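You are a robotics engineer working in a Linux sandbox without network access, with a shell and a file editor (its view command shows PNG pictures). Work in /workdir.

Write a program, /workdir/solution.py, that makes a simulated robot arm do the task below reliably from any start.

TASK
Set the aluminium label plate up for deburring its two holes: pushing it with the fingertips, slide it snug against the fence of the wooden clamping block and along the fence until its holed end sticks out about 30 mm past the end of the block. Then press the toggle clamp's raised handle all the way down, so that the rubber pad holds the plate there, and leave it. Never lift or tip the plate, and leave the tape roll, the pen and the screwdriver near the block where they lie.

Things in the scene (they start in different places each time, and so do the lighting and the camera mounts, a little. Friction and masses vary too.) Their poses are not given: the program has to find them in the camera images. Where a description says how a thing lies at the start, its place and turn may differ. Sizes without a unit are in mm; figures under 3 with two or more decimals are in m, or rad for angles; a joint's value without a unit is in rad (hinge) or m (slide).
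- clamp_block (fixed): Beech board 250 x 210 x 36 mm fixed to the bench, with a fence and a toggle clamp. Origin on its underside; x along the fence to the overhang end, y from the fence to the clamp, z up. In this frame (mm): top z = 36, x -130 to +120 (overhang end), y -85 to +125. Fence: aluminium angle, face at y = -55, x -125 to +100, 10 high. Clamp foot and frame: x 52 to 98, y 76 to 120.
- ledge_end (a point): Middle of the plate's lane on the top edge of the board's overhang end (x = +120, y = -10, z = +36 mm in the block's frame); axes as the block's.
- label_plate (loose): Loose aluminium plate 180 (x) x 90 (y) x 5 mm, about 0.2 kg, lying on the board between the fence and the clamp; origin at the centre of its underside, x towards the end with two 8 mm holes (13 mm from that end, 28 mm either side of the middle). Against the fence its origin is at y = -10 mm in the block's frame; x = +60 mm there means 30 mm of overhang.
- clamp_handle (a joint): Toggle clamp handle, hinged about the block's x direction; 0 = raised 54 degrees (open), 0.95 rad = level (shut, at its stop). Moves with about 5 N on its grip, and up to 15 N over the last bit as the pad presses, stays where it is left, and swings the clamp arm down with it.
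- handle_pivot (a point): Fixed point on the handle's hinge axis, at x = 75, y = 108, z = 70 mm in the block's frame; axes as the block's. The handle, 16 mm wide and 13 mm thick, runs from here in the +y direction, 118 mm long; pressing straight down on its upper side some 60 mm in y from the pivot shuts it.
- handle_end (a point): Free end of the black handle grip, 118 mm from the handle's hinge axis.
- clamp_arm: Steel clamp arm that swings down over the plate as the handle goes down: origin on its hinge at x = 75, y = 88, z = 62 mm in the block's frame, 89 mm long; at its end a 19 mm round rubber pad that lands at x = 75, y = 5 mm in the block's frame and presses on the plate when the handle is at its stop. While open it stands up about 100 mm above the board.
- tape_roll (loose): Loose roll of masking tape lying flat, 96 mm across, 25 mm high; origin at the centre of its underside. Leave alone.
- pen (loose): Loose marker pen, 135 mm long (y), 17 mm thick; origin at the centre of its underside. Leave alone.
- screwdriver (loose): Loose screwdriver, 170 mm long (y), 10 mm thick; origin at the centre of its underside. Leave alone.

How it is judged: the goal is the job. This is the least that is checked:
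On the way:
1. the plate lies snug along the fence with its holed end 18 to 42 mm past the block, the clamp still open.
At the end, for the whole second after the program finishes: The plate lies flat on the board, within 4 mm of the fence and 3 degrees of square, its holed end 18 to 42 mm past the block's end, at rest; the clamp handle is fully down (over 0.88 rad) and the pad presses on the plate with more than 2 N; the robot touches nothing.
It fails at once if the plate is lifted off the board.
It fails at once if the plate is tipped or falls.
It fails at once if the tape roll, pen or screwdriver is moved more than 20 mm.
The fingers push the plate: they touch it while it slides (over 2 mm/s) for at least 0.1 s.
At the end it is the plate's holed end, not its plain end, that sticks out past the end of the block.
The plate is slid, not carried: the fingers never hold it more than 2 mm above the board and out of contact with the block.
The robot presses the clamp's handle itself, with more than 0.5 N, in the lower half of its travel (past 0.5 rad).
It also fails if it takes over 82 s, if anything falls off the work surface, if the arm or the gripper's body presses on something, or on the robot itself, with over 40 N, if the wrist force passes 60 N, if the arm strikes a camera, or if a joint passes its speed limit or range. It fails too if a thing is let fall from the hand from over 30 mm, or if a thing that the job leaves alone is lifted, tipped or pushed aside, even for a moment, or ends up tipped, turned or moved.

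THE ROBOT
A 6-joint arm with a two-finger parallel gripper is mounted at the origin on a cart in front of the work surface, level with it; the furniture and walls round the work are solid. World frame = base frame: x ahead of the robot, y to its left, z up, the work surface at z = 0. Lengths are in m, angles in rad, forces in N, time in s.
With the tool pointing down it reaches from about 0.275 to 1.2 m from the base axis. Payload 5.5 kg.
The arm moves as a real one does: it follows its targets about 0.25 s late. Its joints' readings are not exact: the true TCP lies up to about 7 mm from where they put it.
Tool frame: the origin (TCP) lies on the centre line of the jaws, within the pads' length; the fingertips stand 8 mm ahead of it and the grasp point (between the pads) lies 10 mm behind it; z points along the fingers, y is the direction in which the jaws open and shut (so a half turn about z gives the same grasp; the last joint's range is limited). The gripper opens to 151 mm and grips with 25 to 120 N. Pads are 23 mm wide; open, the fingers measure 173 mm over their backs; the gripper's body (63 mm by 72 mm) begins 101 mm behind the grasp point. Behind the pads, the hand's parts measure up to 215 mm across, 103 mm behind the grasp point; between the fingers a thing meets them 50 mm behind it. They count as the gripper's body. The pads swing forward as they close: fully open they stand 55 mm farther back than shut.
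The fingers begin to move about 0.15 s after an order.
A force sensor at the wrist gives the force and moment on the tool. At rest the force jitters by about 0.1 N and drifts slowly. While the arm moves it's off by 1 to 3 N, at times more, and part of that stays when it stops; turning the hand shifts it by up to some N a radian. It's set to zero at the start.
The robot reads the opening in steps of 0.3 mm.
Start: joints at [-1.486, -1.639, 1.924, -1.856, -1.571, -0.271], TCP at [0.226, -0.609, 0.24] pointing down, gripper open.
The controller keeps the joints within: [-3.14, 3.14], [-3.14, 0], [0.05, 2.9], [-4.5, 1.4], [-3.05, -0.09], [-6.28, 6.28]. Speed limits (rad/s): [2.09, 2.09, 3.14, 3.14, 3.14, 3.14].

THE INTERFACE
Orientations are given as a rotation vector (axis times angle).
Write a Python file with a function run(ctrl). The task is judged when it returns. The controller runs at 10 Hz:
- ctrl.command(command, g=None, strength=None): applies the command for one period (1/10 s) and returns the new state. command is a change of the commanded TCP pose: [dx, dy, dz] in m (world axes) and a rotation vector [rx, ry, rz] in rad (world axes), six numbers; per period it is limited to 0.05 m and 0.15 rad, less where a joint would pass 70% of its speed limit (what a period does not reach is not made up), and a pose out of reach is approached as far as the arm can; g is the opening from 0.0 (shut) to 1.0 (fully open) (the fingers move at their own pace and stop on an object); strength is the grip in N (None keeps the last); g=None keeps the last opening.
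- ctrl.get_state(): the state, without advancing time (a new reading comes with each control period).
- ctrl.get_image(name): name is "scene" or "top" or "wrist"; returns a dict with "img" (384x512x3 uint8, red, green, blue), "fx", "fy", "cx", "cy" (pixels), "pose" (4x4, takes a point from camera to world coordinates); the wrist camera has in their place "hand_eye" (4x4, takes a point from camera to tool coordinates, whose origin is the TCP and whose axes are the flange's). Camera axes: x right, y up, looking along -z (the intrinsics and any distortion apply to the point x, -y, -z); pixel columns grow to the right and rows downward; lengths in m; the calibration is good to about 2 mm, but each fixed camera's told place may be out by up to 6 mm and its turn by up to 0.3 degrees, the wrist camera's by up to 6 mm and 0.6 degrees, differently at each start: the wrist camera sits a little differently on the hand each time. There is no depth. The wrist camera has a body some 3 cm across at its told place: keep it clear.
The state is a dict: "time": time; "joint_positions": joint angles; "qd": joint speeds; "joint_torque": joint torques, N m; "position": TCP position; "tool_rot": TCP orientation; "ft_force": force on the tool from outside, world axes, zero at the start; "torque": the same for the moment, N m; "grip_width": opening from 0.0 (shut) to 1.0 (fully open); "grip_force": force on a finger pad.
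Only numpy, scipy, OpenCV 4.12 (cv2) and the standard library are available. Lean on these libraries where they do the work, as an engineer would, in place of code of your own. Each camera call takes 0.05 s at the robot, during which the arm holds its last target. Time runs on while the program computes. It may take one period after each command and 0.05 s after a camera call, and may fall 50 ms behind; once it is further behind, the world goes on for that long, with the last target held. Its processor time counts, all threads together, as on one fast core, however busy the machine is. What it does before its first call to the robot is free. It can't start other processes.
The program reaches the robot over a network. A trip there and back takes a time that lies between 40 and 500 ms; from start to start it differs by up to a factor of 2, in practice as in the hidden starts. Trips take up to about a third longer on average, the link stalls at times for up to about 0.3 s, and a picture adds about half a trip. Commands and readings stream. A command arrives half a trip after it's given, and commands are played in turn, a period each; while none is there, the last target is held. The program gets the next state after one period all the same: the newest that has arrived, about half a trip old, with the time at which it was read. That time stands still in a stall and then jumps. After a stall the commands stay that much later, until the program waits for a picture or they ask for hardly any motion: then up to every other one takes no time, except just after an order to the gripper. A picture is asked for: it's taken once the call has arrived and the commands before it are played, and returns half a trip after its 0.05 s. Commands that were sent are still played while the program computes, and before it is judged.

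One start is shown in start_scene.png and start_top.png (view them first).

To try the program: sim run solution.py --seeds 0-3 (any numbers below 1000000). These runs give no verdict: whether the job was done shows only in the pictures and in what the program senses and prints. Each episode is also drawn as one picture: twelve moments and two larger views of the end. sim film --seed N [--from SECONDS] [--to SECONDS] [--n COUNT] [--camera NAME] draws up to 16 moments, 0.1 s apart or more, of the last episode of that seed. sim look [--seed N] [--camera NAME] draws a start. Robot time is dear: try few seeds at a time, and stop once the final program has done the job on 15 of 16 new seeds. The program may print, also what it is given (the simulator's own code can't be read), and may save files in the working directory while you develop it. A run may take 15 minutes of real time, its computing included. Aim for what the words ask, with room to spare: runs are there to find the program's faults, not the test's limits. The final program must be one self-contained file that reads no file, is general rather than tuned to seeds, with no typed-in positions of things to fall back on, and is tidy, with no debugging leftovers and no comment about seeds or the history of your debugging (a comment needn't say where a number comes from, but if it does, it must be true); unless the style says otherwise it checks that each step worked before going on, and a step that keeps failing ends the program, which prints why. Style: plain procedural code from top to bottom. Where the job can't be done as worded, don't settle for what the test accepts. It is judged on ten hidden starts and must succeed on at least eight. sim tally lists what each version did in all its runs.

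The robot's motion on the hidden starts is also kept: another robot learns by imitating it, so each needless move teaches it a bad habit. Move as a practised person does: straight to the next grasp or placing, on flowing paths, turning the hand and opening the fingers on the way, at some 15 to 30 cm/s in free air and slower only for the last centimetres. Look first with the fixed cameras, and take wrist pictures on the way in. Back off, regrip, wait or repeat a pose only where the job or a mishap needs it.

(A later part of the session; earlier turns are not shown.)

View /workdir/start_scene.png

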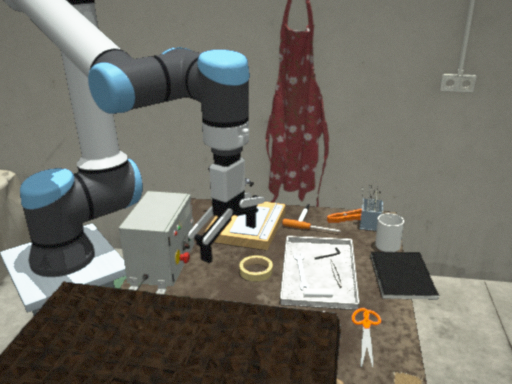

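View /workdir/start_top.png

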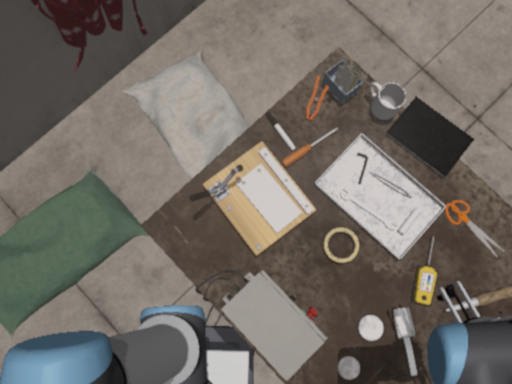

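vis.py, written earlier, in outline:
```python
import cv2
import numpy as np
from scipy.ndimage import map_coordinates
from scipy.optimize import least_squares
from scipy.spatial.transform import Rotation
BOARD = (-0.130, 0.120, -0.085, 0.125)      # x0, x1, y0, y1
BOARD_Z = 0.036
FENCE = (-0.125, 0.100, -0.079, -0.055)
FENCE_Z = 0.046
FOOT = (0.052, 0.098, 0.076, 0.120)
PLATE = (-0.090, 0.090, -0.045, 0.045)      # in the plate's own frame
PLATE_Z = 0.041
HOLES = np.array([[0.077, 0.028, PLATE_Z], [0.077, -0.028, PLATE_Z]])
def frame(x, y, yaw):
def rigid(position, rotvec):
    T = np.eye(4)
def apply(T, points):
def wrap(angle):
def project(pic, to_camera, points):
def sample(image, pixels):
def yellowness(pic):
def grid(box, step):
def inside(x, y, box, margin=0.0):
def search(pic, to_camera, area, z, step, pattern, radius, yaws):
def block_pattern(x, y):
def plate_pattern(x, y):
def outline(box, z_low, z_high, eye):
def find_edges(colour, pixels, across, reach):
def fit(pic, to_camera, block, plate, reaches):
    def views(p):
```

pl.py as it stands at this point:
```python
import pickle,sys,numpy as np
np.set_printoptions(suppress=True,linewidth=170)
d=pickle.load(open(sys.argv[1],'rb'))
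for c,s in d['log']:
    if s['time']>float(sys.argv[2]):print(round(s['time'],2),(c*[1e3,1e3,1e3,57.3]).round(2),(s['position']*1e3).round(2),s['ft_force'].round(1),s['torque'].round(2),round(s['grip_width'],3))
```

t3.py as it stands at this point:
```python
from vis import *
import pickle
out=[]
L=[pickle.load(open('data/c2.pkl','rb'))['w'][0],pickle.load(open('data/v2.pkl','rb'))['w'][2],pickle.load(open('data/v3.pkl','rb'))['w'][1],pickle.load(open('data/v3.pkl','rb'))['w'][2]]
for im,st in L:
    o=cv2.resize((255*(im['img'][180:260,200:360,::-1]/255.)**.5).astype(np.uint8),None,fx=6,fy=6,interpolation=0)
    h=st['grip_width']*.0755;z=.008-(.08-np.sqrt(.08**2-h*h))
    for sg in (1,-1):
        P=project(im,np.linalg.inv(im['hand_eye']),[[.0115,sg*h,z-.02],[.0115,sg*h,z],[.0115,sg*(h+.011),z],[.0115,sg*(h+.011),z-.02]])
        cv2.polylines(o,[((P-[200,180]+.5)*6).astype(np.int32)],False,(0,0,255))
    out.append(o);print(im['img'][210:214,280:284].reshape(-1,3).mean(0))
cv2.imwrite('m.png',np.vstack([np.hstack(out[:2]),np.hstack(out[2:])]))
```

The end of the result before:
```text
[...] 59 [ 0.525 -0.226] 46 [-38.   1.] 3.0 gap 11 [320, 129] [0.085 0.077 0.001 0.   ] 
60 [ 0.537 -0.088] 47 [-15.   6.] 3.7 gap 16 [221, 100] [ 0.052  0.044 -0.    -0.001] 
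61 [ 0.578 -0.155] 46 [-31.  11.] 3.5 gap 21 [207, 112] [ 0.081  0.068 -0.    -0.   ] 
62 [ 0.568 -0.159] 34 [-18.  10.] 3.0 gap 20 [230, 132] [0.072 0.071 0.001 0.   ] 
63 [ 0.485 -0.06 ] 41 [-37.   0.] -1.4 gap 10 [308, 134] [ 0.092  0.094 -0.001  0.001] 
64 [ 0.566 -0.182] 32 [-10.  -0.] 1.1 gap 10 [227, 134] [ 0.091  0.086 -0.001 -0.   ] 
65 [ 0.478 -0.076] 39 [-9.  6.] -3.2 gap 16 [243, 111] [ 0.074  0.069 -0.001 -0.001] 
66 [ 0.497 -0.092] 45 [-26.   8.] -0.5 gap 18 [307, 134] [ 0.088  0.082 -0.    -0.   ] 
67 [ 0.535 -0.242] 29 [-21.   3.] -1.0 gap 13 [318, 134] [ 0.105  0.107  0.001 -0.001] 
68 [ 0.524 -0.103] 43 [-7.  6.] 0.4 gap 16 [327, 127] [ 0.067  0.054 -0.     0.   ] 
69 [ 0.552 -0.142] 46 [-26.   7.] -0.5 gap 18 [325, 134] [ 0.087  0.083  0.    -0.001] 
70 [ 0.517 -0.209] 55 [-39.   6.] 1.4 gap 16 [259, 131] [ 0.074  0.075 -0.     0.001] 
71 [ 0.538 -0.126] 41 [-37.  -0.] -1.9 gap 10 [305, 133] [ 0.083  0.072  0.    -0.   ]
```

```bash
cd /workdir; cat > t5.py <<'E'
from vis import *
import pickle
d=pickle.load(open('data/v2.pkl','rb'))
out=[]
for sd in (38,42,46,30,43,45,41,32,29,58,63,67):
    p=dict(d['top']);p['img']=cv2.imread(f'pics/look_{sd+3}.png')[...,::-1]
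    W=np.linalg.inv(p['pose'])
    b,sb=search(p,W,(0.15,1.05,-0.7,0.3),BOARD_Z,0.005,block_pattern,0.2,np.radians(np.arange(0,360,4)))
    x,y=grid((-.3,.2,-.22,.28),.001)
    im=cv2.remap(p['img'].copy(),project(p,W@frame(*b),np.stack([x,y,0*x+BOARD_Z],-1)).astype(np.float32),None,1)[::-1,:,::-1].copy()
    cv2.putText(im,str(sd),(5,25),0,1,(0,255,255));out.append(im)
cv2.imwrite('m.png',np.vstack([np.hstack(out[k:k+4]) for k in range(0,12,4)]))
E
python3 t5.py; python3 -c "
import pickle,cv2
d=pickle.load(open('data/v3.pkl','rb'));cv2.imwrite('m2.png',cv2.resize(d['scene2']['img'][100:330,60:330,::-1],None,fx=4,fy=4,interpolation=2));print(d['scene2']['pose'],d['top']['pose'])"
```

View /workdir/m.png

View /workdir/m2.png

```text
[[ 0.83919003  0.22922061 -0.49317137 -0.23682297]
 [-0.54330228  0.39361098 -0.74154773 -1.37775197]
 [ 0.02413965  0.89024059  0.45485049  0.8682449 ]
 [ 0.          0.          0.          1.        ]] [[-0.01226832  0.98083747 -0.19444113  0.31091363]
 [-0.99991082 -0.01305996 -0.00278995 -0.17935237]
 [-0.00527588  0.19438956  0.98091022  1.42363051]
 [ 0.          0.          0.          1.        ]]
```

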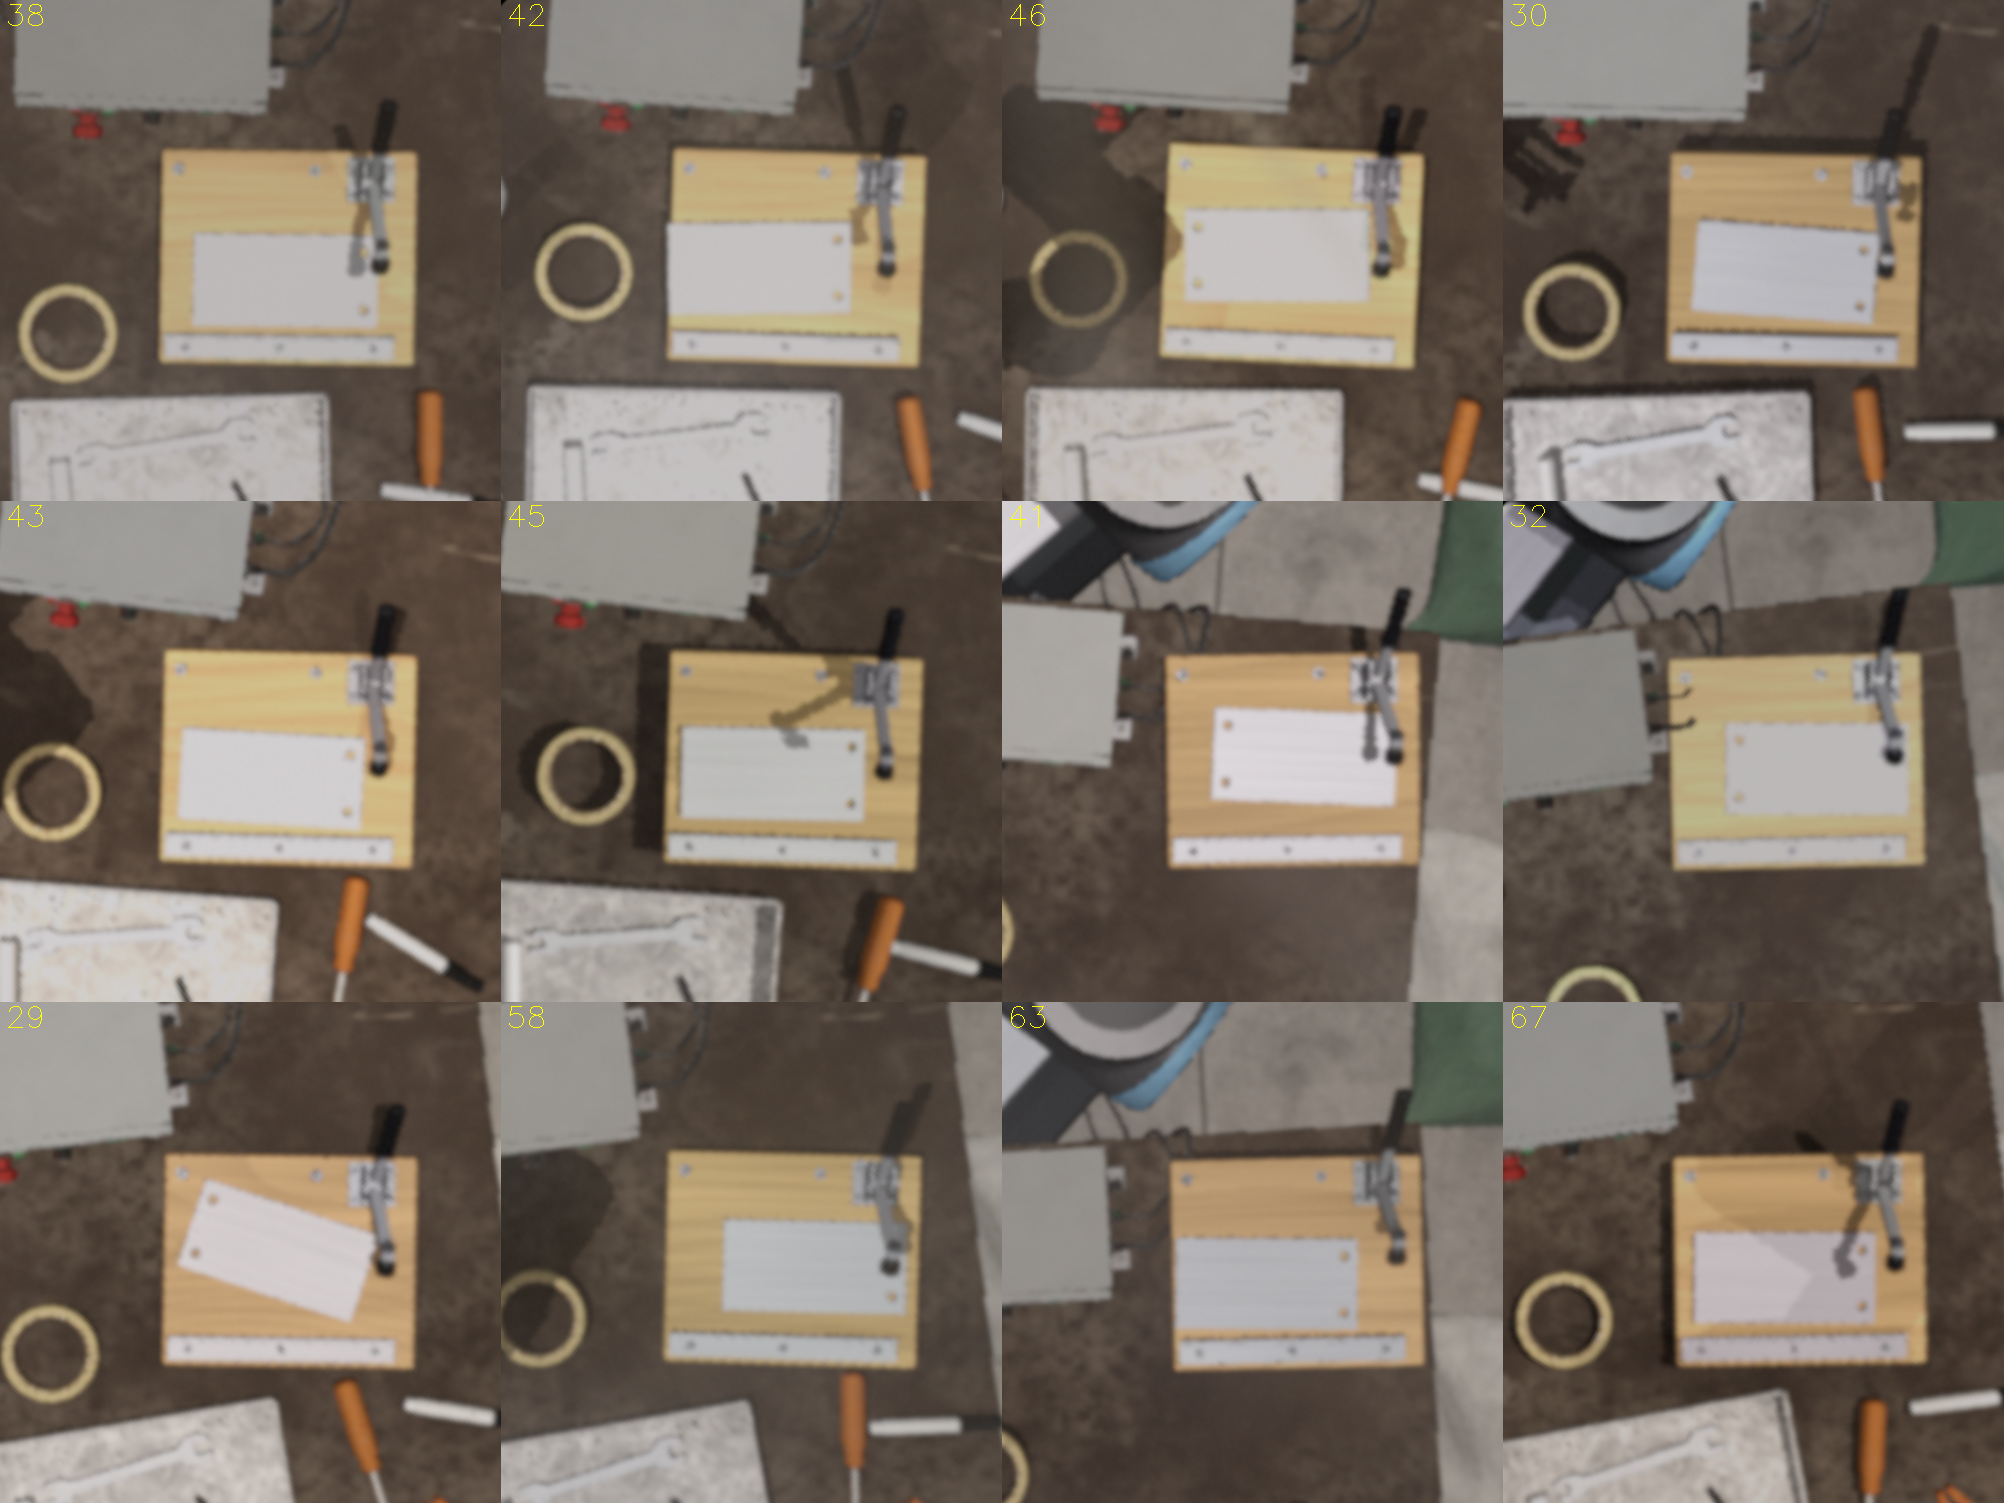

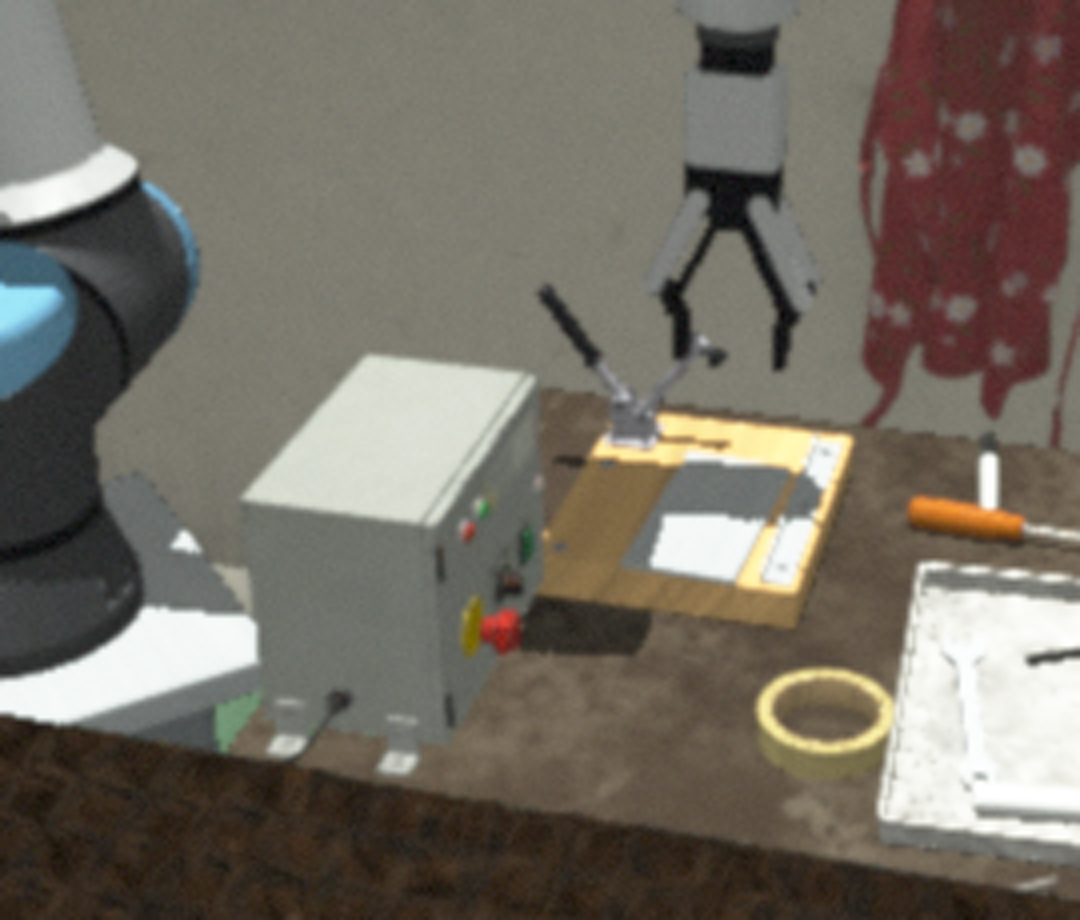

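```bash
cd /workdir; cat > t6.py <<'E'
from vis import *
import pickle
from scipy.interpolate import PchipInterpolator as PI
d=pickle.load(open('data/v3.pkl','rb'));p=d['scene2']
def ray(u,v): return p['pose'][:3,:3]@[(u-p['cx'])/p['fx'],-(v-p['cy'])/p['fy'],-1]
o=p['pose'][:3,3];r=ray(172.5-.5,284.5-.5);b=o-r*o[2]/r[2];r=ray(166.5,230);t=np.linalg.norm((b-o)[:2])/np.linalg.norm(r[:2]);print('box',b,o+r*t)
WP=np.array([[-40,-22,45],[-65,-30,53],[-90,-38,52],[-115,-47,53],[-140,-52,46],[-160,-46,31],[-180,-30,17]],float)
g=np.vstack([outline(PLATE,0,0,np.zeros(3))[0],[[.09*a,.045*b,0] for a in(1,-1) for b in (1,-1)]])
for st in ([-.9,-29,14],[-4.7,-7,24],[-10,4,25],[-17.4,-18,31],[-1.4,16,13],[7.7,-24,19],[-25,-10,35],[15,-30,25],[0,-45,13]):
  res=[]
  for e in (-4,0,4):
    W=np.vstack([st,WP]);f=PI(-W[:,0],W[:,1:]);m=[]
    for th in np.linspace(st[0],-180,200):
        c=f(-th)/1e3;P=apply(frame(*c,np.radians(th+e*min(1,(st[0]-th)/10))),g)*1e3
        m.append([P[:,1].min()+55,np.hypot(np.maximum(52-P[:,0],0),np.maximum(76-P[:,1],0)).min(),P[:,0].min(),P[:,1].max()])
    m=np.array(m);res.append(np.r_[m[:,:3].min(0),m[:,3].max()].round())
  print(st,*res)
E
python3 t6.py
```

```text
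box [ 2.11089698e-01 -3.22376423e-01 -1.11022302e-16] [ 0.20546618 -0.32000738  0.17615209]
[-0.9, -29, 14] [   5.    4. -152.  154.] [   7.    3. -151.  154.] [   6.    2. -150.  154.]
[-4.7, -7, 24] [   5.    4. -152.  154.] [   6.    3. -151.  154.] [   6.    2. -150.  154.]
[-10, 4, 25] [   5.    4. -152.  154.] [   6.    3. -151.  154.] [   6.    2. -150.  154.]
[-17.4, -18, 31] [   5.    4. -152.  154.] [   6.    3. -151.  154.] [   6.    2. -150.  154.]
[-1.4, 16, 13] [   5.    4. -152.  154.] [   7.    3. -151.  154.] [   6.    2. -150.  154.]
[7.7, -24, 19] [   5.    0. -152.  154.] [   6.    0. -151.  154.] [   6.    0. -150.  154.]
[-25, -10, 35] [   5.    4. -152.  154.] [   7.    3. -151.  154.] [   6.    2. -150.  154.]
[15, -30, 25] [   4.    0. -152.  154.] [   6.    0. -151.  154.] [   6.    0. -150.  154.]
[0, -45, 13] [   5.    4. -152.  154.] [   7.    3. -151.  154.] [   6.    2. -150.  154.]
```

```bash
cd /workdir; cat > solution.py <<'E'
"""Slide the label plate along the fence to a 30 mm overhang and shut the toggle clamp on it.

A hand pose is (x, y, z, yaw, opening): the place of the fingertips, with the hand pointing
down, and the gap between the pads. Lengths are in m, angles in rad, forces in N.
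"""
import cv2
import numpy as np
from scipy.interpolate import BSpline, PchipInterpolator
from scipy.ndimage import map_coordinates
from scipy.optimize import least_squares
from scipy.spatial.transform import Rotation

# The block, in its own frame. Rectangles are (x0, x1, y0, y1).
BOARD, BOARD_Z = (-0.130, 0.120, -0.085, 0.125), 0.036
FENCE, FENCE_Z = (-0.125, 0.100, -0.079, -0.055), 0.046
FOOT = (0.052, 0.098, 0.076, 0.120)
PIVOT = np.array([0.075, 0.108, 0.070])
HANDLE_RAISED, HANDLE_HALF_THICKNESS = 0.95, 0.0065

# The plate, in its own frame, and its wanted (x, y, yaw) in the block's.
PLATE, PLATE_Z = (-0.090, 0.090, -0.045, 0.045), 0.041
HOLES = np.array([[0.077, 0.028, PLATE_Z], [0.077, -0.028, PLATE_Z]])
GOAL = np.array([0.060, -0.010, 0.0])

# The gripper.
FULL_OPENING, FINGER_LINK = 0.151, 0.080
PAD_HALF_WIDTH, FINGER_THICKNESS = 0.0115, 0.010

# The way the job is done.
LOOK_HEIGHT = 0.125     # of the fingertips, for the wrist picture on the way in
PUSH_POINT = -0.040     # along the plate: keeps the hand behind the clamp arm
PUSH_FORCE = 11.0
HANDLE_RADIUS = 0.090   # where the handle is pressed
TURN_OPENING = 0.101    # leaves the plate loose between the fingertips
# Clockwise half turn of the plate, clear of fence and clamp foot: yaw in degrees, x, y of its centre.
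TURN_PATH = np.array([[-40, -0.024, 0.045], [-65, -0.030, 0.053], [-90, -0.039, 0.052], [-115, -0.049, 0.053],
                      [-140, -0.054, 0.045], [-160, -0.048, 0.030], [-180, -0.030, 0.017]])
FORCE_LIMIT = 45.0
TRIES = 3


class StepFailed(Exception):
    """A step did not work; the message says why."""


# ---------------------------------------------------------------- geometry

def rigid(position, rotvec):
    transform = np.eye(4)
    transform[:3, :3] = Rotation.from_rotvec(rotvec).as_matrix()
    transform[:3, 3] = position
    return transform


def frame(x, y, yaw):
    c, s = np.cos(yaw), np.sin(yaw)
    return np.array([[c, -s, 0, x], [s, c, 0, y], [0, 0, 1, 0], [0, 0, 0, 1]])


def apply(transform, points):
    return np.asarray(points) @ transform[:3, :3].T + transform[:3, 3]


def wrap(angle):
    return (angle + np.pi) % (2 * np.pi) - np.pi


def grid(box, step):
    return np.meshgrid(np.arange(box[0], box[1] + step / 2, step), np.arange(box[2], box[3] + step / 2, step))


def inside(x, y, box, margin=0.0):
    return (x > box[0] - margin) & (x < box[1] + margin) & (y > box[2] - margin) & (y < box[3] + margin)


def tip_reach(opening):
    """How far the fingertips stand ahead of the TCP; they swing back as they open."""
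    return 0.008 - FINGER_LINK + np.sqrt(FINGER_LINK ** 2 - (opening / 2) ** 2)


def hand_pose(scene, point, yaw=0.0, opening=0.0):
    """Hand pose in the world for a fingertip point and a yaw in the block's frame."""
    place = apply(frame(*scene["block"]), point) + [0, 0, scene["rise"]]
    return np.r_[place, scene["block"][2] + yaw, opening]


def on_plate(plate, along, z):
    """Point on the plate's centre line, in the block's frame."""
    return apply(frame(*plate), [along, 0, z])


# ---------------------------------------------------------------- vision

def project(pic, to_camera, points):
    p = apply(to_camera, points)
    return np.stack([pic["cx"] - pic["fx"] * p[..., 0] / p[..., 2],
                     pic["cy"] + pic["fy"] * p[..., 1] / p[..., 2]], -1)


def sample(image, pixels):
    return map_coordinates(image, [pixels[..., 1], pixels[..., 0]], order=1, cval=np.nan)


def yellowness(pic):
    """High on wood, middling on the bench, low on metal, and much the same in shadow."""
    rgb = pic["img"].astype(np.float32)
    warm = 0.25 * rgb[..., 0] + 0.75 * rgb[..., 1]
    return (warm - rgb[..., 2]) / (warm + rgb[..., 2] + 10)


def block_pattern(x, y):
    """Expected yellowness of the block from above; NaN where it cannot be told."""
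    pattern = np.where(inside(x, y, BOARD, 0.015), 0.4, np.nan)
    pattern[inside(x, y, BOARD)] = 1
    pattern[inside(x, y, (BOARD[0], 0.085, FENCE[3], FOOT[2]))] = np.nan
    pattern[inside(x, y, (-0.07, 0.03, -0.01, 0.04)) | inside(x, y, FENCE) | inside(x, y, FOOT)] = 0
    return pattern


def plate_pattern(x, y):
    return np.where(inside(x, y, PLATE), 0, np.where(inside(x, y, PLATE, 0.01), 1, np.nan))


def search(pic, to_camera, area, z, step, pattern, radius, yaws):
    """The (x, y, yaw) at which a pattern best matches an area of the plane at height z."""
    x, y = grid(area, step)
    pixels = project(pic, to_camera, np.stack([x, y, np.full_like(x, z)], -1)).astype(np.float32)
    plane = cv2.remap(np.clip(yellowness(pic), -0.1, 0.3), pixels, None, cv2.INTER_LINEAR,
                      borderMode=cv2.BORDER_REPLICATE)
    u, v = grid((-radius, radius, -radius, radius), step)
    best_score, best = -np.inf, None
    for yaw in yaws:
        c, s = np.cos(yaw), np.sin(yaw)
        template = pattern(c * u + s * v, c * v - s * u).astype(np.float32)
        template = np.nan_to_num(template - np.nanmean(template))
        scores = cv2.matchTemplate(plane, template / np.abs(template).sum(), cv2.TM_CCORR)
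        _, score, _, (col, row) = cv2.minMaxLoc(scores)
        if score > best_score:
            best_score, best = score, np.array([area[0] + radius + col * step, area[2] + radius + row * step, yaw])
    return best


def outline(box, z_low, z_high, eye):
    """Points on the silhouette of an upright box seen from eye, and their outward normals."""
    x0, x1, y0, y1 = box
    points, normals = [], []
    for a, b, normal in (((x0, y0), (x1, y0), (0, -1, 0)), ((x1, y0), (x1, y1), (1, 0, 0)),
                         ((x0, y1), (x1, y1), (0, 1, 0)), ((x0, y0), (x0, y1), (-1, 0, 0))):
        count = int(np.hypot(b[0] - a[0], b[1] - a[1]) / 0.004)
        side_seen = np.dot(normal[:2], eye[:2] - a) > 0
        points.append(np.c_[np.linspace(a, b, count + 2)[1:-1], np.full(count, z_low if side_seen else z_high)])
        normals.append(np.tile(normal, (count, 1)))
    return np.vstack(points), np.vstack(normals)


def block_outline(eye):
    """Edge points of board, fence and clamp foot, with normals that point to the wood."""
    board = outline(BOARD, 0, BOARD_Z, eye)
    fence = outline(FENCE, BOARD_Z, BOARD_Z + 0.003, eye)
    foot = outline(FOOT, BOARD_Z, BOARD_Z + 0.003, eye)
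    if eye[1] < FENCE[3]:
        fence[0][fence[1][:, 1] > 0, 2] = FENCE_Z
    return np.vstack([board[0], fence[0], foot[0]]), np.vstack([-board[1], fence[1], foot[1]])


def match_edges(pic, colour, view, points, normals, reach):
    """For model edge points: those with a clear rise in colour within reach pixels, its pixel and direction."""
    pixels = project(pic, view, points)
    along = project(pic, view, points + 0.001 * np.cross([0, 0, 1], normals)) - pixels
    across = np.c_[-along[:, 1], along[:, 0]] / np.linalg.norm(along, axis=1, keepdims=True)
    offsets = np.arange(-reach - 1, reach + 1.01, 0.5)
    profile = sample(colour, pixels[:, None] + offsets[:, None] * across[:, None])
    rise = np.nan_to_num(profile[:, 4:] - profile[:, :-4])
    near_peak = abs(np.arange(rise.shape[1]) - rise.argmax(1)[:, None]) <= 3
    weight = np.clip(rise - 0.5 * rise.max(1, keepdims=True), 0, None) * near_peak
    shift = weight @ offsets[2:-2] / (weight.sum(1) + 1e-9)
    clear = (rise.max(1) > 0.035) & np.isfinite(profile).all(1)
    return points[clear], (pixels + shift[:, None] * across)[clear], across[clear]


def hole_contrast(pic, colour, view, holes):
    """How much yellower than the plate around it the clearer of two hole places is."""
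    angles = np.arange(8) * np.pi / 4
    ring = np.c_[np.cos(angles), np.sin(angles), np.zeros(8)]
    middle, around = (sample(colour, project(pic, view, holes[:, None] + r * ring)) for r in (0.0015, 0.008))
    return np.nan_to_num(middle.mean(1) - np.median(around, 1)).max()


def fit_scene(pic, to_camera, scene, reaches):
    """Refine block and plate on a picture's edges, searching ever closer. None if they do not match.

    "block" is (x, y, yaw) in the world, "plate" the same in the block's frame with the yaw of
    its front end, "rise" the block's seeming height, "holes" the hole contrast at front and rear.
    """
    colour = cv2.GaussianBlur(yellowness(pic), (0, 0), 0.7)
    colour[cv2.blur(pic["img"], (3, 3)).max(2) < 32] = np.nan

    def views(p):
        block_view = to_camera @ frame(*p[:3]) @ rigid([0, 0, p[6]], [p[7], p[8], 0])
        return block_view, block_view @ frame(*p[3:6])

    def misses(p):
        return [((project(pic, view, points) - pixels) * across).sum(1)
                for view, (points, pixels, across) in zip(views(p), matches)]

    p = start = np.r_[scene["block"], scene["plate"], scene["rise"], 0, 0]
    spread = np.array([0.01, 0.01, 0.025, 0.01, 0.01, 0.1, 0.002, 0.002, 0.002])
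    for reach in reaches:
        block_eye, plate_eye = (np.linalg.inv(view)[:3, 3] for view in views(p))
        models = block_outline(block_eye), outline(PLATE, BOARD_Z, PLATE_Z, plate_eye)
        matches = [match_edges(pic, colour, view, *model, reach) for view, model in zip(views(p), models)]
        for _ in range(3):
            weight = 1 / np.hypot(1, np.concatenate(misses(p)) / (reach / 3))
            p = least_squares(lambda q: np.r_[weight * np.concatenate(misses(q)), (q - start) / spread],
                              p, x_scale=spread, method="lm", max_nfev=20).x
    block_support, plate_support = ((abs(miss) < 1.2).sum() for miss in misses(p))
    if block_support < 100 or plate_support < 30:
        return None
    holes = [hole_contrast(pic, colour, views(p)[1], HOLES * [end, 1, 1]) for end in (1, -1)]
    return {"block": p[:3], "plate": p[3:6], "rise": p[6], "holes": holes}


def survey(ctrl):
    """Find the block, the plate and its holed end with the top camera."""
    for _ in range(TRIES):
        pic = ctrl.get_image("top")
        to_camera = np.linalg.inv(pic["pose"])
        block = search(pic, to_camera, (0.1, 1.1, -0.75, 0.35), BOARD_Z, 0.005, block_pattern, 0.2,
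                       np.radians(np.arange(-180, 180, 4)))
        plate = search(pic, to_camera @ frame(*block), (-0.19, 0.19, -0.14, 0.19), PLATE_Z, 0.0025, plate_pattern,
                       0.115, np.radians(np.arange(-90, 90, 3)))
        scene = fit_scene(pic, to_camera, {"block": block, "plate": plate, "rise": 0.0}, (3, 2, 2))
        if scene and abs(scene["holes"][0] - scene["holes"][1]) > 0.015:
            return dict(scene, rise=0.0)
    raise StepFailed("the top camera does not show the block, the plate and its holes")


def true_hand_eye(pic, opening):
    """The wrist camera's mount, shifted so that the fingertips lie where the picture shows them."""
    to_camera = np.linalg.inv(pic["hand_eye"])
    tip = tip_reach(opening)
    model = np.zeros(pic["img"].shape[:2], np.uint8)
    for side in (1, -1):
        corners = [[x, side * (opening / 2 + y), z] for x in (-PAD_HALF_WIDTH, PAD_HALF_WIDTH)
                   for y in (0, FINGER_THICKNESS) for z in (tip - 0.002, tip - 0.03)]
        hull = cv2.convexHull(np.round(16 * project(pic, to_camera, corners)).astype(np.int32))
        cv2.fillConvexPoly(model, hull, 1, shift=4)
    left, top, width, _ = cv2.boundingRect(model)
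    left, top, width, height, reach = left - 5, top - 5, width + 10, 19, 14
    template = (cv2.dilate(model, np.ones((9, 9))) - 2.0 * model)[top:top + height, left:left + width]
    bright = np.clip((pic["img"].max(2) - 35.0) / 30, 0, 1) * 2 - 1
    window = bright[top - reach:top + height + reach, left - reach:left + width + reach]
    scores = cv2.matchTemplate(window.astype(np.float32), template.astype(np.float32), cv2.TM_CCORR)
    _, score, _, (col, row) = cv2.minMaxLoc(scores / np.abs(template).sum())
    if score < 0.6:
        return None
    depth = -apply(to_camera, [PAD_HALF_WIDTH, 0, tip])[2]
    return pic["hand_eye"] @ rigid([(reach - col) * depth / pic["fx"], (row - reach) * depth / pic["fy"], 0], [0, 0, 0])


def look(arm, scene):
    """Update the scene from a wrist picture. The first one also calibrates the camera's mount."""
    for _ in range(TRIES):
        pic = arm["ctrl"].get_image("wrist")
        state = arm["state"] = arm["ctrl"].get_state()
        if arm["hand_eye"] is None:
            arm["hand_eye"] = true_hand_eye(pic, state["grip_width"] * FULL_OPENING)
        if arm["hand_eye"] is not None:
            to_camera = np.linalg.inv(rigid(state["position"], state["tool_rot"]) @ arm["hand_eye"])
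            seen = fit_scene(pic, to_camera, scene, (16, 8, 4, 2))
            if seen:
                return seen
        hold(arm, 2)
    raise StepFailed("the wrist camera does not show the fingertips, the block and the plate")


# ---------------------------------------------------------------- motion

def fingertips(arm):
    """Where the fingertips are by the newest reading."""
    return arm["state"]["position"] - [0, 0, tip_reach(arm["pose"][4])]


def force(arm):
    return arm["state"]["ft_force"] - arm["force_zero"]


def step(arm, pose):
    """Command a hand pose for one period. Returns whether a new reading came."""
    change = pose - arm["pose"]
    change[2] += tip_reach(pose[4]) - tip_reach(arm["pose"][4])
    last_time = arm["state"]["time"]
    arm["state"] = arm["ctrl"].command(np.r_[change[:3], 0, 0, change[3]],
                                       pose[4] / FULL_OPENING if abs(change[4]) > 1e-6 else None)
    arm["pose"] = np.array(pose)
    if np.linalg.norm(force(arm)) > FORCE_LIMIT:
        arm["ctrl"].command([0, 0, 0.02, 0, 0, 0])
        raise StepFailed("the hand met %.0f N" % np.linalg.norm(force(arm)))
    return arm["state"]["time"] > last_time


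def hold(arm, periods):
    for _ in range(periods):
        step(arm, arm["pose"])


def raised(pose, height):
    return pose + [0, 0, height, 0, 0]


def curve(arm, *poses):
    """Smooth path from the present pose to the last one, cutting the corners at those between."""
    points = np.array([arm["pose"], *poses])
    degree = min(2, len(poses))
    knots = np.r_[np.zeros(degree), np.linspace(0, 1, len(points) - degree + 1), np.ones(degree)]
    return BSpline(knots, points, degree)(np.linspace(0, 1, 200))


def timed(path, speed, turn_rate=1.1, ramp=4):
    """One pose per period along a path, easing in and out over ramp periods."""
    change = np.diff(path, axis=0)
    seconds = np.max([np.linalg.norm(change[:, :3], axis=1) / speed, abs(change[:, 3]) / turn_rate,
                      abs(change[:, 4]) / 0.15], axis=0)
    clock = np.r_[0, np.cumsum(seconds + 1e-9)]
    pace = np.convolve(np.ones(int(np.ceil(10 * clock[-1]))), np.ones(ramp))
    ticks = clock[-1] * np.cumsum(pace) / pace.sum()
    return np.column_stack([np.interp(ticks, clock, column) for column in path.T])


def follow(arm, path, speed, **timing):
    for pose in timed(path, speed, **timing):
        step(arm, pose)


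def press_down(arm, lowest, threshold, lead=0.0022):
    """Lower the fingertips until they feel threshold N. Returns their height then, or None at lowest.

    The target never leads the newest reading by more than lead, which bounds the force
    however late the readings are.
    """
    for _ in range(80):
        height = fingertips(arm)[2]
        if force(arm)[2] > threshold:
            return height
        if height < lowest:
            break
        step(arm, raised(arm["pose"], np.clip(height - lead - arm["pose"][2], -0.001, 0)))
    return None


def touch(arm, surface):
    """Come down on a surface, given as a hand pose, and return the height at which it is felt."""
    above = raised(surface, 0.008)
    follow(arm, curve(arm, raised(above, 0.5 * (arm["pose"][2] - above[2])), above), 0.15)
    hold(arm, 1)
    arm["force_zero"] = np.clip(arm["state"]["ft_force"], -2, 2)
    height = press_down(arm, surface[2] - 0.012, 3.5)
    if height is None:
        raise StepFailed("the fingertips felt nothing where the surface was seen")
    return height


# ---------------------------------------------------------------- the job

def approach(arm, goal):
    """Travel high over the clutter and come down on goal from above."""
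    over = raised(goal, 0.17)
    follow(arm, curve(arm, raised(arm["pose"] + 0.3 * (goal - arm["pose"]) * [1, 1, 0, 1, 2], 0.0), over, goal), 0.28)
    hold(arm, 2)


def straddle_point(plate):
    """Where along the plate the open fingertips straddle it: its middle, unless that is close to the clamp."""
    return min(0.0, -0.005 - plate[0])


def turn_plate(arm, scene):
    """Give the plate a half turn on the board with a fingertip pushing on either long edge."""
    plate = scene["plate"]
    along = straddle_point(plate)
    surface = hand_pose(scene, on_plate(plate, along, BOARD_Z), plate[2] - np.pi, TURN_OPENING)
    height = touch(arm, surface)
    step(arm, raised(arm["pose"], height + 0.0015 - arm["pose"][2]))
    hold(arm, 1)

    # The hand turns ahead of the plate by the play between the pads and the plate's edges.
    play = (np.arccos(PLATE[3] / np.hypot(TURN_OPENING / 2, PAD_HALF_WIDTH))
            - np.arctan2(PAD_HALF_WIDTH, TURN_OPENING / 2))
    ahead = TURN_PATH[np.radians(TURN_PATH[:, 0]) < plate[2] - 0.15]
    centre = PchipInterpolator(-np.r_[plate[2], np.radians(ahead[:, 0])], np.vstack([plate[:2], ahead[:, 1:]]))
    path = np.array([arm["pose"]] + [
        hand_pose(scene, on_plate([*centre(-yaw), yaw], along, BOARD_Z), yaw - np.pi - play, TURN_OPENING)
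        for yaw in np.linspace(plate[2], -np.pi, 100)])
    path[:, 2] = arm["pose"][2]
    follow(arm, path, 0.06, turn_rate=0.8)

    # Turn back out of the play before rising, and shut the fingers once they are above the plate.
    scene = dict(scene, plate=np.r_[TURN_PATH[-1, 1:], 0])
    free = arm["pose"] + [0, 0, 0, play / 2, 0]
    over = hand_pose(scene, on_plate(scene["plate"], PUSH_POINT, LOOK_HEIGHT - 0.03), -2 * np.pi)
    follow(arm, curve(arm, free, raised(free, 0.012), raised(free, 0.04), over), 0.15, turn_rate=0.5)
    hold(arm, 2)
    return look(arm, scene)


def slide(arm, scene, path):
    """Follow a path with the fingertips pressing steadily on the plate."""
    height = arm["pose"][2]
    poses = timed(path, 0.055)
    for pose in [*poses, *[poses[-1]] * 3]:
        if step(arm, np.r_[pose[:2], height, pose[3:]]):
            height += np.clip(0.000012 * (force(arm)[2] - PUSH_FORCE), -0.0002, 0.0002)


def place_plate(arm, scene):
    """Push the plate to the fence and along it. Returns the scene, with the block's height as felt."""
    hand_yaw = 2 * np.pi * np.round((arm["pose"][3] - scene["block"][2]) / (2 * np.pi))
    height = touch(arm, hand_pose(scene, on_plate(scene["plate"], PUSH_POINT, PLATE_Z), hand_yaw))
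    step(arm, raised(arm["pose"], height - 0.0007 - arm["pose"][2]))
    for _ in range(TRIES):
        # The arm gives a little under the drag, so aim slightly into the fence and past the goal.
        dx, dy, _ = on_plate(GOAL, PUSH_POINT, 0) - on_plate(scene["plate"], PUSH_POINT, 0) + [0.0015, -0.0025, 0]
        axes = frame(0, 0, scene["block"][2])
        shifts = ([0.1 * dx, dy, 0], [0.3 * dx, dy, 0], [dx, dy, 0])
        slide(arm, scene, curve(arm, *(arm["pose"] + np.r_[apply(axes, shift), 0, 0] for shift in shifts)))
        scene = look(arm, dict(scene, plate=GOAL))
        if plate_in_place(scene["plate"], 0.6):
            return dict(scene, rise=height - PLATE_Z)
    raise StepFailed("the plate will not settle at the fence: " + describe(scene["plate"]))


def fence_gap(plate):
    """Widest gap between the fence's face and the plate's edge."""
    return apply(frame(*plate), [[PLATE[0], PLATE[2], 0], [PLATE[1], PLATE[2], 0]])[:, 1].max() - FENCE[3]


def plate_in_place(plate, share):
    """Whether the plate is within this share of the job's tolerances."""
    return abs(plate[0] - GOAL[0]) < share * 0.012 and fence_gap(plate) < share * 0.004


def describe(plate):
    return "overhang %.1f mm, gap to the fence %.1f mm, %.1f degrees off square" % (
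        1000 * (plate[0] + PLATE[1] - BOARD[1]), 1000 * fence_gap(plate), np.degrees(plate[2]))


def shut_clamp(arm, scene):
    """Lift off the plate, swing the handle down to its stop and let go."""
    hand_yaw = arm["pose"][3] - scene["block"][2]

    def on_handle(angle):
        """Pose with the fingertips' outer edge on the handle's upper side."""
        c, s = np.cos(angle), np.sin(angle)
        offset = [0, HANDLE_RADIUS * c - HANDLE_HALF_THICKNESS * s - FINGER_THICKNESS,
                  HANDLE_RADIUS * s + HANDLE_HALF_THICKNESS * c]
        return hand_pose(scene, PIVOT + offset, hand_yaw)

    top, level = on_handle(HANDLE_RAISED), on_handle(0)
    beside_arm = hand_pose(scene, [GOAL[0] + PUSH_POINT, 0.02, 0.185], hand_yaw)
    follow(arm, curve(arm, raised(arm["pose"], 0.04), beside_arm, raised(top, 0.045), raised(top, 0.008)), 0.22)
    arc = np.array([arm["pose"]] + [on_handle(angle) for angle in np.linspace(HANDLE_RAISED, 0.05, 30)])
    follow(arm, arc, 0.08, ramp=3)
    height = press_down(arm, level[2] - 0.003, 24.0)
    if height is None:
        raise StepFailed("the handle's stop was not felt")
    left_open = (height - level[2]) / HANDLE_RADIUS
    follow(arm, curve(arm, raised(arm["pose"], 0.06)), 0.15, ramp=3)
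    if left_open > 0.05:
        raise StepFailed("the handle stuck %.2f rad short of its stop" % left_open)


def do_job(ctrl):
    state = ctrl.get_state()
    tool_x = Rotation.from_rotvec(state["tool_rot"]).apply([1, 0, 0])
    opening = state["grip_width"] * FULL_OPENING
    pose = np.r_[state["position"] - [0, 0, tip_reach(opening)], np.arctan2(tool_x[1], tool_x[0]), opening]
    arm = {"ctrl": ctrl, "state": state, "pose": pose, "force_zero": np.zeros(3), "hand_eye": None}

    scene = survey(ctrl)
    plate = scene["plate"]
    if scene["holes"][0] > scene["holes"][1]:
        approach(arm, hand_pose(scene, on_plate(plate, PUSH_POINT, LOOK_HEIGHT)))
        scene = look(arm, scene)
    else:
        # Start with the hand half a turn round, so that the camera faces the overhang end afterwards.
        approach(arm, hand_pose(scene, on_plate(plate, straddle_point(plate), LOOK_HEIGHT), plate[2] - np.pi,
                                TURN_OPENING))
        scene = turn_plate(arm, look(arm, scene))
    if scene["holes"][0] < 0.03:
        raise StepFailed("the plate's holed end does not face the overhang end")

    scene = place_plate(arm, scene)
    print("plate set:", describe(scene["plate"]))
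    shut_clamp(arm, scene)
    hold(arm, 2)
    plate = look(arm, scene)["plate"]
    if not plate_in_place(plate, 1.0):
        raise StepFailed("the plate moved under the clamp: " + describe(plate))
    print("plate clamped:", describe(plate))


def run(ctrl):
    try:
        do_job(ctrl)
    except StepFailed as reason:
        print("stopped:", reason)
E
cat > dbg_tail.py <<'E'


import pickle as _pk, time as _tm
np.set_printoptions(suppress=True,linewidth=170,precision=4)
_D={'log':[],'looks':[]}
_step,_fit,_the,_pd,_run=step,fit_scene,true_hand_eye,press_down,run
def step(arm,pose):
    try: return _step(arm,pose)
    finally: _D['log'].append((np.array(pose),arm['state'])); _D['t']=arm['state']['time']
def fit_scene(pic,to_camera,scene,reaches):
    r=_fit(pic,to_camera,scene,reaches); _D['looks'].append((pic,to_camera,scene,r))
    print('t',round(_D.get('t',0),1),r and (r['block'],r['plate'],round(r['rise'],4),np.array(r['holes']))); return r
def true_hand_eye(pic,o):
    r=_the(pic,o); _D['he']=(pic,o,r); print('he',None if r is None else (r-pic['hand_eye'])[:3,3]*1e3); return r
def press_down(arm,*a):
    t=_D['t'];r=_pd(arm,*a); print('press',round(t,1),round(_D['t'],1),r and round(r,4),'lowest',round(a[0],4),force(arm).round(1)); return r
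def run(ctrl):
    try:_run(ctrl)
    finally:_pk.dump(_D,open('data/r_%d.pkl'%(_tm.time()*10),'wb'))
E
cat > go.sh <<'E'
cat solution.py dbg_tail.py > dbg.py
for s in "$@"; do sim run dbg.py --seeds $s; mv data/r_* data/s$s.pkl; done
E
cat > pl.py <<'E'
import pickle,sys,numpy as np
np.set_printoptions(suppress=True,linewidth=170)
d=pickle.load(open(sys.argv[1],'rb'))
b=[l[3] for l in d['looks'] if l[3]][1]['block'];c_,s_=np.cos(b[2]),np.sin(b[2]);R=np.array([[c_,s_,0],[-s_,c_,0],[0,0,1]]);o=np.r_[b[:2],0]
for c,s in d['log']:
    if float(sys.argv[3])>s['time']>float(sys.argv[2]):print('%.2f'%s['time'],(R@(c[:3]-o)*1e3).round(1),round(np.degrees(c[3]-b[2])),(R@(s['position']-o)*1e3).round(1),(R@s['ft_force']).round(1),round(s['torque'][2],2),round(s['grip_width']*151,1))
E
bash go.sh 0; python3 pl.py data/s0.pkl 0 99
```

```text
seed 0: stopped at 6.92 s: the force at the wrist passed 60 N (6.92 s, 0.17 s of it while the program computed)
  peaks (forces smoothed over 0.04 s; joint_speed as a share of its limit): {'wrist_N': 60.39, 'joint_speed': 0.23}
  printed:
    t 0 (array([ 0.5599, -0.1989,  0.552 ]), array([-0.0125,  0.0087,  0.0357]), np.float64(0.0098), array([0.0473, 0.0007], dtype=float32))
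    he [ 3.7713 -0.8015  1.3556]
    t 2.9 (array([ 0.5606, -0.2006,  0.5586]), array([-0.0124,  0.0091,  0.0315]), np.float64(0.0013), array([0.1791, 0.    ], dtype=float32))
    press 4.1 5.7 0.0455 lowest 0.0303 [-1.9  1.2  9.6]
seed 0 drawn, picture: /workdir/pics/film_5_0.png
1 run
0.34 [-494.6 -167.4  285.3] -100 [-500.  -169.5  240. ] [-0.   0.   0.1] -0.01 150.9
0.43 [-483.5 -162.9  285.4] -98 [-499.9 -169.5  240. ] [-0.3 -0.1 -0.1] -0.01 150.9
0.53 [-466.2 -156.   285.4] -94 [-498.8 -169.   240.9] [-0.7  0.  -1.2] -0.0 149.7
0.64 [-441.6 -146.2  285.6] -88 [-494.2 -167.2  244.3] [-0.7  0.7 -0.2] -0.0 145.0
0.72 [-416.7 -136.3  285.8] -83 [-488.  -164.8  248.1] [-2.2 -0.2 -0.9] -0.0 140.2
0.83 [-391.8 -126.3  286.1] -77 [-472.3 -158.9  256.1] [-3.1 -0.  -0.1] 0.0 128.0
0.93 [-366.8 -116.4  286.4] -72 [-455.  -152.3  262.9] [-1.3 -0.6 -1.8] 0.0 114.8
1.02 [-341.9 -106.4  286.9] -66 [-433.2 -143.9  269.8] [ 2.  -0.3 -0.1] -0.0 101.4
1.14 [-316.9  -96.4  287.4] -60 [-405.7 -133.2  276.5] [0.3 0.7 0.1] 0.0 86.9
1.24 [-292.   -86.5  287.9] -55 [-381.3 -123.7  281. ] [-0.9  1.7 -0.4] 0.01 75.7
1.34 [-267.1  -76.5  288.5] -49 [-356.6 -113.9  284.7] [-0.9  1.3 -2.1] 0.0 65.7
1.44 [-242.1  -66.6  289.2] -43 [-331.8 -104.   287.7] [-1.1 -1.4 -0.3] -0.0 56.4
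1.54 [-217.2  -56.6  289.9] -38 [-306.9  -94.1  290.1] [-0.4  1.9 -0.3] 0.01 48.3
1.64 [-192.3  -46.7  290.2] -32 [-282.   -84.2  292.1] [0.3 0.  2.4] -0.0 41.1
1.74 [-167.4  -36.8  288. ] -26 [-257.1  -74.3  293.9] [ 0.3  0.4 -0. ] -0.0 34.6
1.84 [-143.   -27.   282.6] -21 [-232.2  -64.4  295.2] [-0.3  0.  -0.4] 0.01 29.3
1.93 [-119.8  -17.8  272.9] -16 [-209.4  -55.3  295.7] [ 0.8 -0.5  0.8] -0.0 25.4
2.04 [-98.8  -9.4 258.5] -11 [-182.7  -44.7  294.4] [ 0.9 -0.2 -0.1] 0.01 19.6
2.14 [-81.4  -2.4 239.4] -7 [-158.4  -35.   290.4] [-1.   2.1  0.7] 0.01 14.8
2.24 [-68.4   2.8 216.5] -4 [-135.2  -25.8  282.8] [-0.5 -0.8  1. ] 0.0 10.3
2.34 [-59.6   6.2 191.4] -2 [-113.8  -17.3  271. ] [0.9 1.  0.6] 0.01 6.7
2.44 [-54.5   8.3 165.2] -1 [-95.3  -9.9 255. ] [ 0.6  1.5 -0.8] 0.01 3.6
2.54 [-52.6   9.  145.1] -1 [-80.2  -3.9 235.1] [-2.2  1.3  0.9] 0.01 1.7
2.64 [-52.1   9.3 131.7] 0 [-68.9   0.6 212.5] [-0.1  0.  -0.2] 0.0 0.6
2.74 [-52.    9.3 125. ] 0 [-61.3   3.9 189.4] [ 1.   1.3 -2.4] 0.02 0.3
2.84 [-52.    9.3 125. ] 0 [-56.8   6.2 169. ] [-0.8  0.  -0.8] 0.01 0.0
2.94 [-52.    9.3 125. ] 0 [-54.4   7.7 153.3] [ 0.7  0.2 -1.2] 0.01 0.0
3.32 [-52.1   9.1 121.3] 0 [-52.2   9.2 134.3] [-1.  -0.5 -0.1] 0.01 0.0
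3.41 [-52.1   8.9 113.8] 0 [-52.1   9.2 133.5] [-1.4  0.1  0.3] 0.01 0.0
3.51 [-52.2   8.5 102.6] 0 [-52.    9.1 131.7] [-0.7  0.4  0.1] 0.0 0.0
3.61 [-52.3   8.2  87.6] 0 [-52.1   8.9 127.7] [-0.9  0.4 -0.8] 0.01 -0.0
3.72 [-52.4   7.9  72.7] 0 [-52.1   8.5 119.9] [-1.3 -0.1  0.4] 0.02 0.0
3.82 [-52.4   7.8  61.5] 0 [-52.1   8.1 109.4] [ 0.1 -0.8  0.3] 0.0 0.0
3.90 [-52.4   7.8  54. ] 0 [-52.2   7.9  99. ] [-0.9 -0.6 -1. ] 0.01 -0.0
4.02 [-52.4   7.8  50.3] 0 [-52.3   7.7  84.7] [-0.6  1.3  0.2] -0.0 0.0
4.10 [-52.4   7.8  50.3] 0 [-52.3   7.7  75.9] [-0.9 -0.5 -0.6] 0.01 0.0
4.22 [-52.4   7.8  50.3] 0 [-52.4   7.8  66.9] [-0.8 -0.6 -0.2] -0.0 0.0
4.31 [-52.4   7.8  50.3] 0 [-52.4   7.9  62.8] [-0.6 -0.  -1.1] -0.0 0.0
4.42 [-52.4   7.8  50.3] 0 [-52.4   7.8  60.3] [-1.2  0.5 -0.7] 0.0 0.0
4.52 [-52.4   7.8  50.1] 0 [-52.4   7.8  59.2] [-0.9  0.  -0.4] 0.0 -0.0
4.61 [-52.4   7.8  49.1] 0 [-52.4   7.8  58.7] [-1.   0.1 -0.1] 0.0 0.0
4.72 [-52.4   7.8  48.5] 0 [-52.4   7.8  58.4] [-1.1  0.1  0. ] 0.0 0.0
4.82 [-52.4   7.8  48.2] 0 [-52.4   7.8  57.9] [-1.   0.  -0.3] 0.0 0.0
4.92 [-52.4   7.8  47.7] 0 [-52.4   7.8  57.3] [-0.8  0.1 -0.1] 0.02 0.0
5.01 [-52.4   7.8  47.1] 0 [-52.4   7.8  56.8] [-1.  -0.1 -0.3] 0.01 0.0
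5.11 [-52.4   7.8  46.6] 0 [-52.4   7.8  56.3] [-1.3  0.1 -0.2] 0.01 0.0
5.22 [-52.4   7.8  46.1] 0 [-52.4   7.8  55.8] [-1.2 -0.3  0.1] 0.01 0.0
5.32 [-52.4   7.8  45.6] 0 [-52.4   7.8  55.2] [-1.1 -0.  -0.3] 0.01 0.0
5.42 [-52.4   7.8  45. ] 0 [-52.4   7.8  54.7] [-1.1  0.3 -0.3] 0.0 0.0
5.52 [-52.4   7.8  44.5] 0 [-52.4   7.8  54.2] [-1.4 -0.1  0.1] 0.02 0.0
5.62 [-52.4   7.8  44. ] 0 [-52.4   7.8  53.7] [-1.1  0.2  0. ] 0.01 0.0
5.72 [-52.4   7.8  43.5] 0 [-52.3   7.5  53.5] [-1.8  1.5  8.9] 0.03 0.0
5.81 [-52.4   7.8  44.8] 0 [-52.2   7.1  53.4] [-1.8  2.8 15. ] 0.07 0.0
5.92 [-51.9   6.5  44.8] 0 [-52.1   6.7  53.3] [-1.9  3.  18.7] 0.09 0.0
6.01 [-51.    4.1  44.9] 0 [-52.    6.6  53.4] [-1.7  2.4 14.9] 0.09 0.0
6.10 [-49.4   0.4  44.9] 0 [-51.9   6.4  53.4] [-1.5  2.6 13. ] 0.09 0.0
6.22 [-47.   -4.4  44.9] 0 [-51.4   5.1  53.4] [-2.   1.4 10.8] 0.08 0.0
6.31 [-44.   -8.8  44.9] 0 [-50.5   3.   53.5] [-2.3  2.   9.4] 0.06 0.0
6.41 [-39.8 -12.1  44.9] 0 [-49.   -0.2  53.5] [-1.8  1.7  8.7] 0.07 0.0
6.52 [-34.5 -12.5  44.9] 0 [-46.6  -4.3  53.5] [-3.1  1.4  7.9] 0.06 0.0
6.62 [-29.2 -12.5  44.9] 0 [-43.6  -7.9  53.5] [-2.4  1.4  8.2] 0.05 0.0
6.72 [-23.9 -12.5  44.9] 0 [-39.6 -10.3  53.5] [-5.5  7.2 16.3] -0.02 0.0
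6.82 [-18.5 -12.5  44.9] 0 [-35.4 -10.8  53.4] [-14.1  27.6  42.7] 0.0 0.0
```

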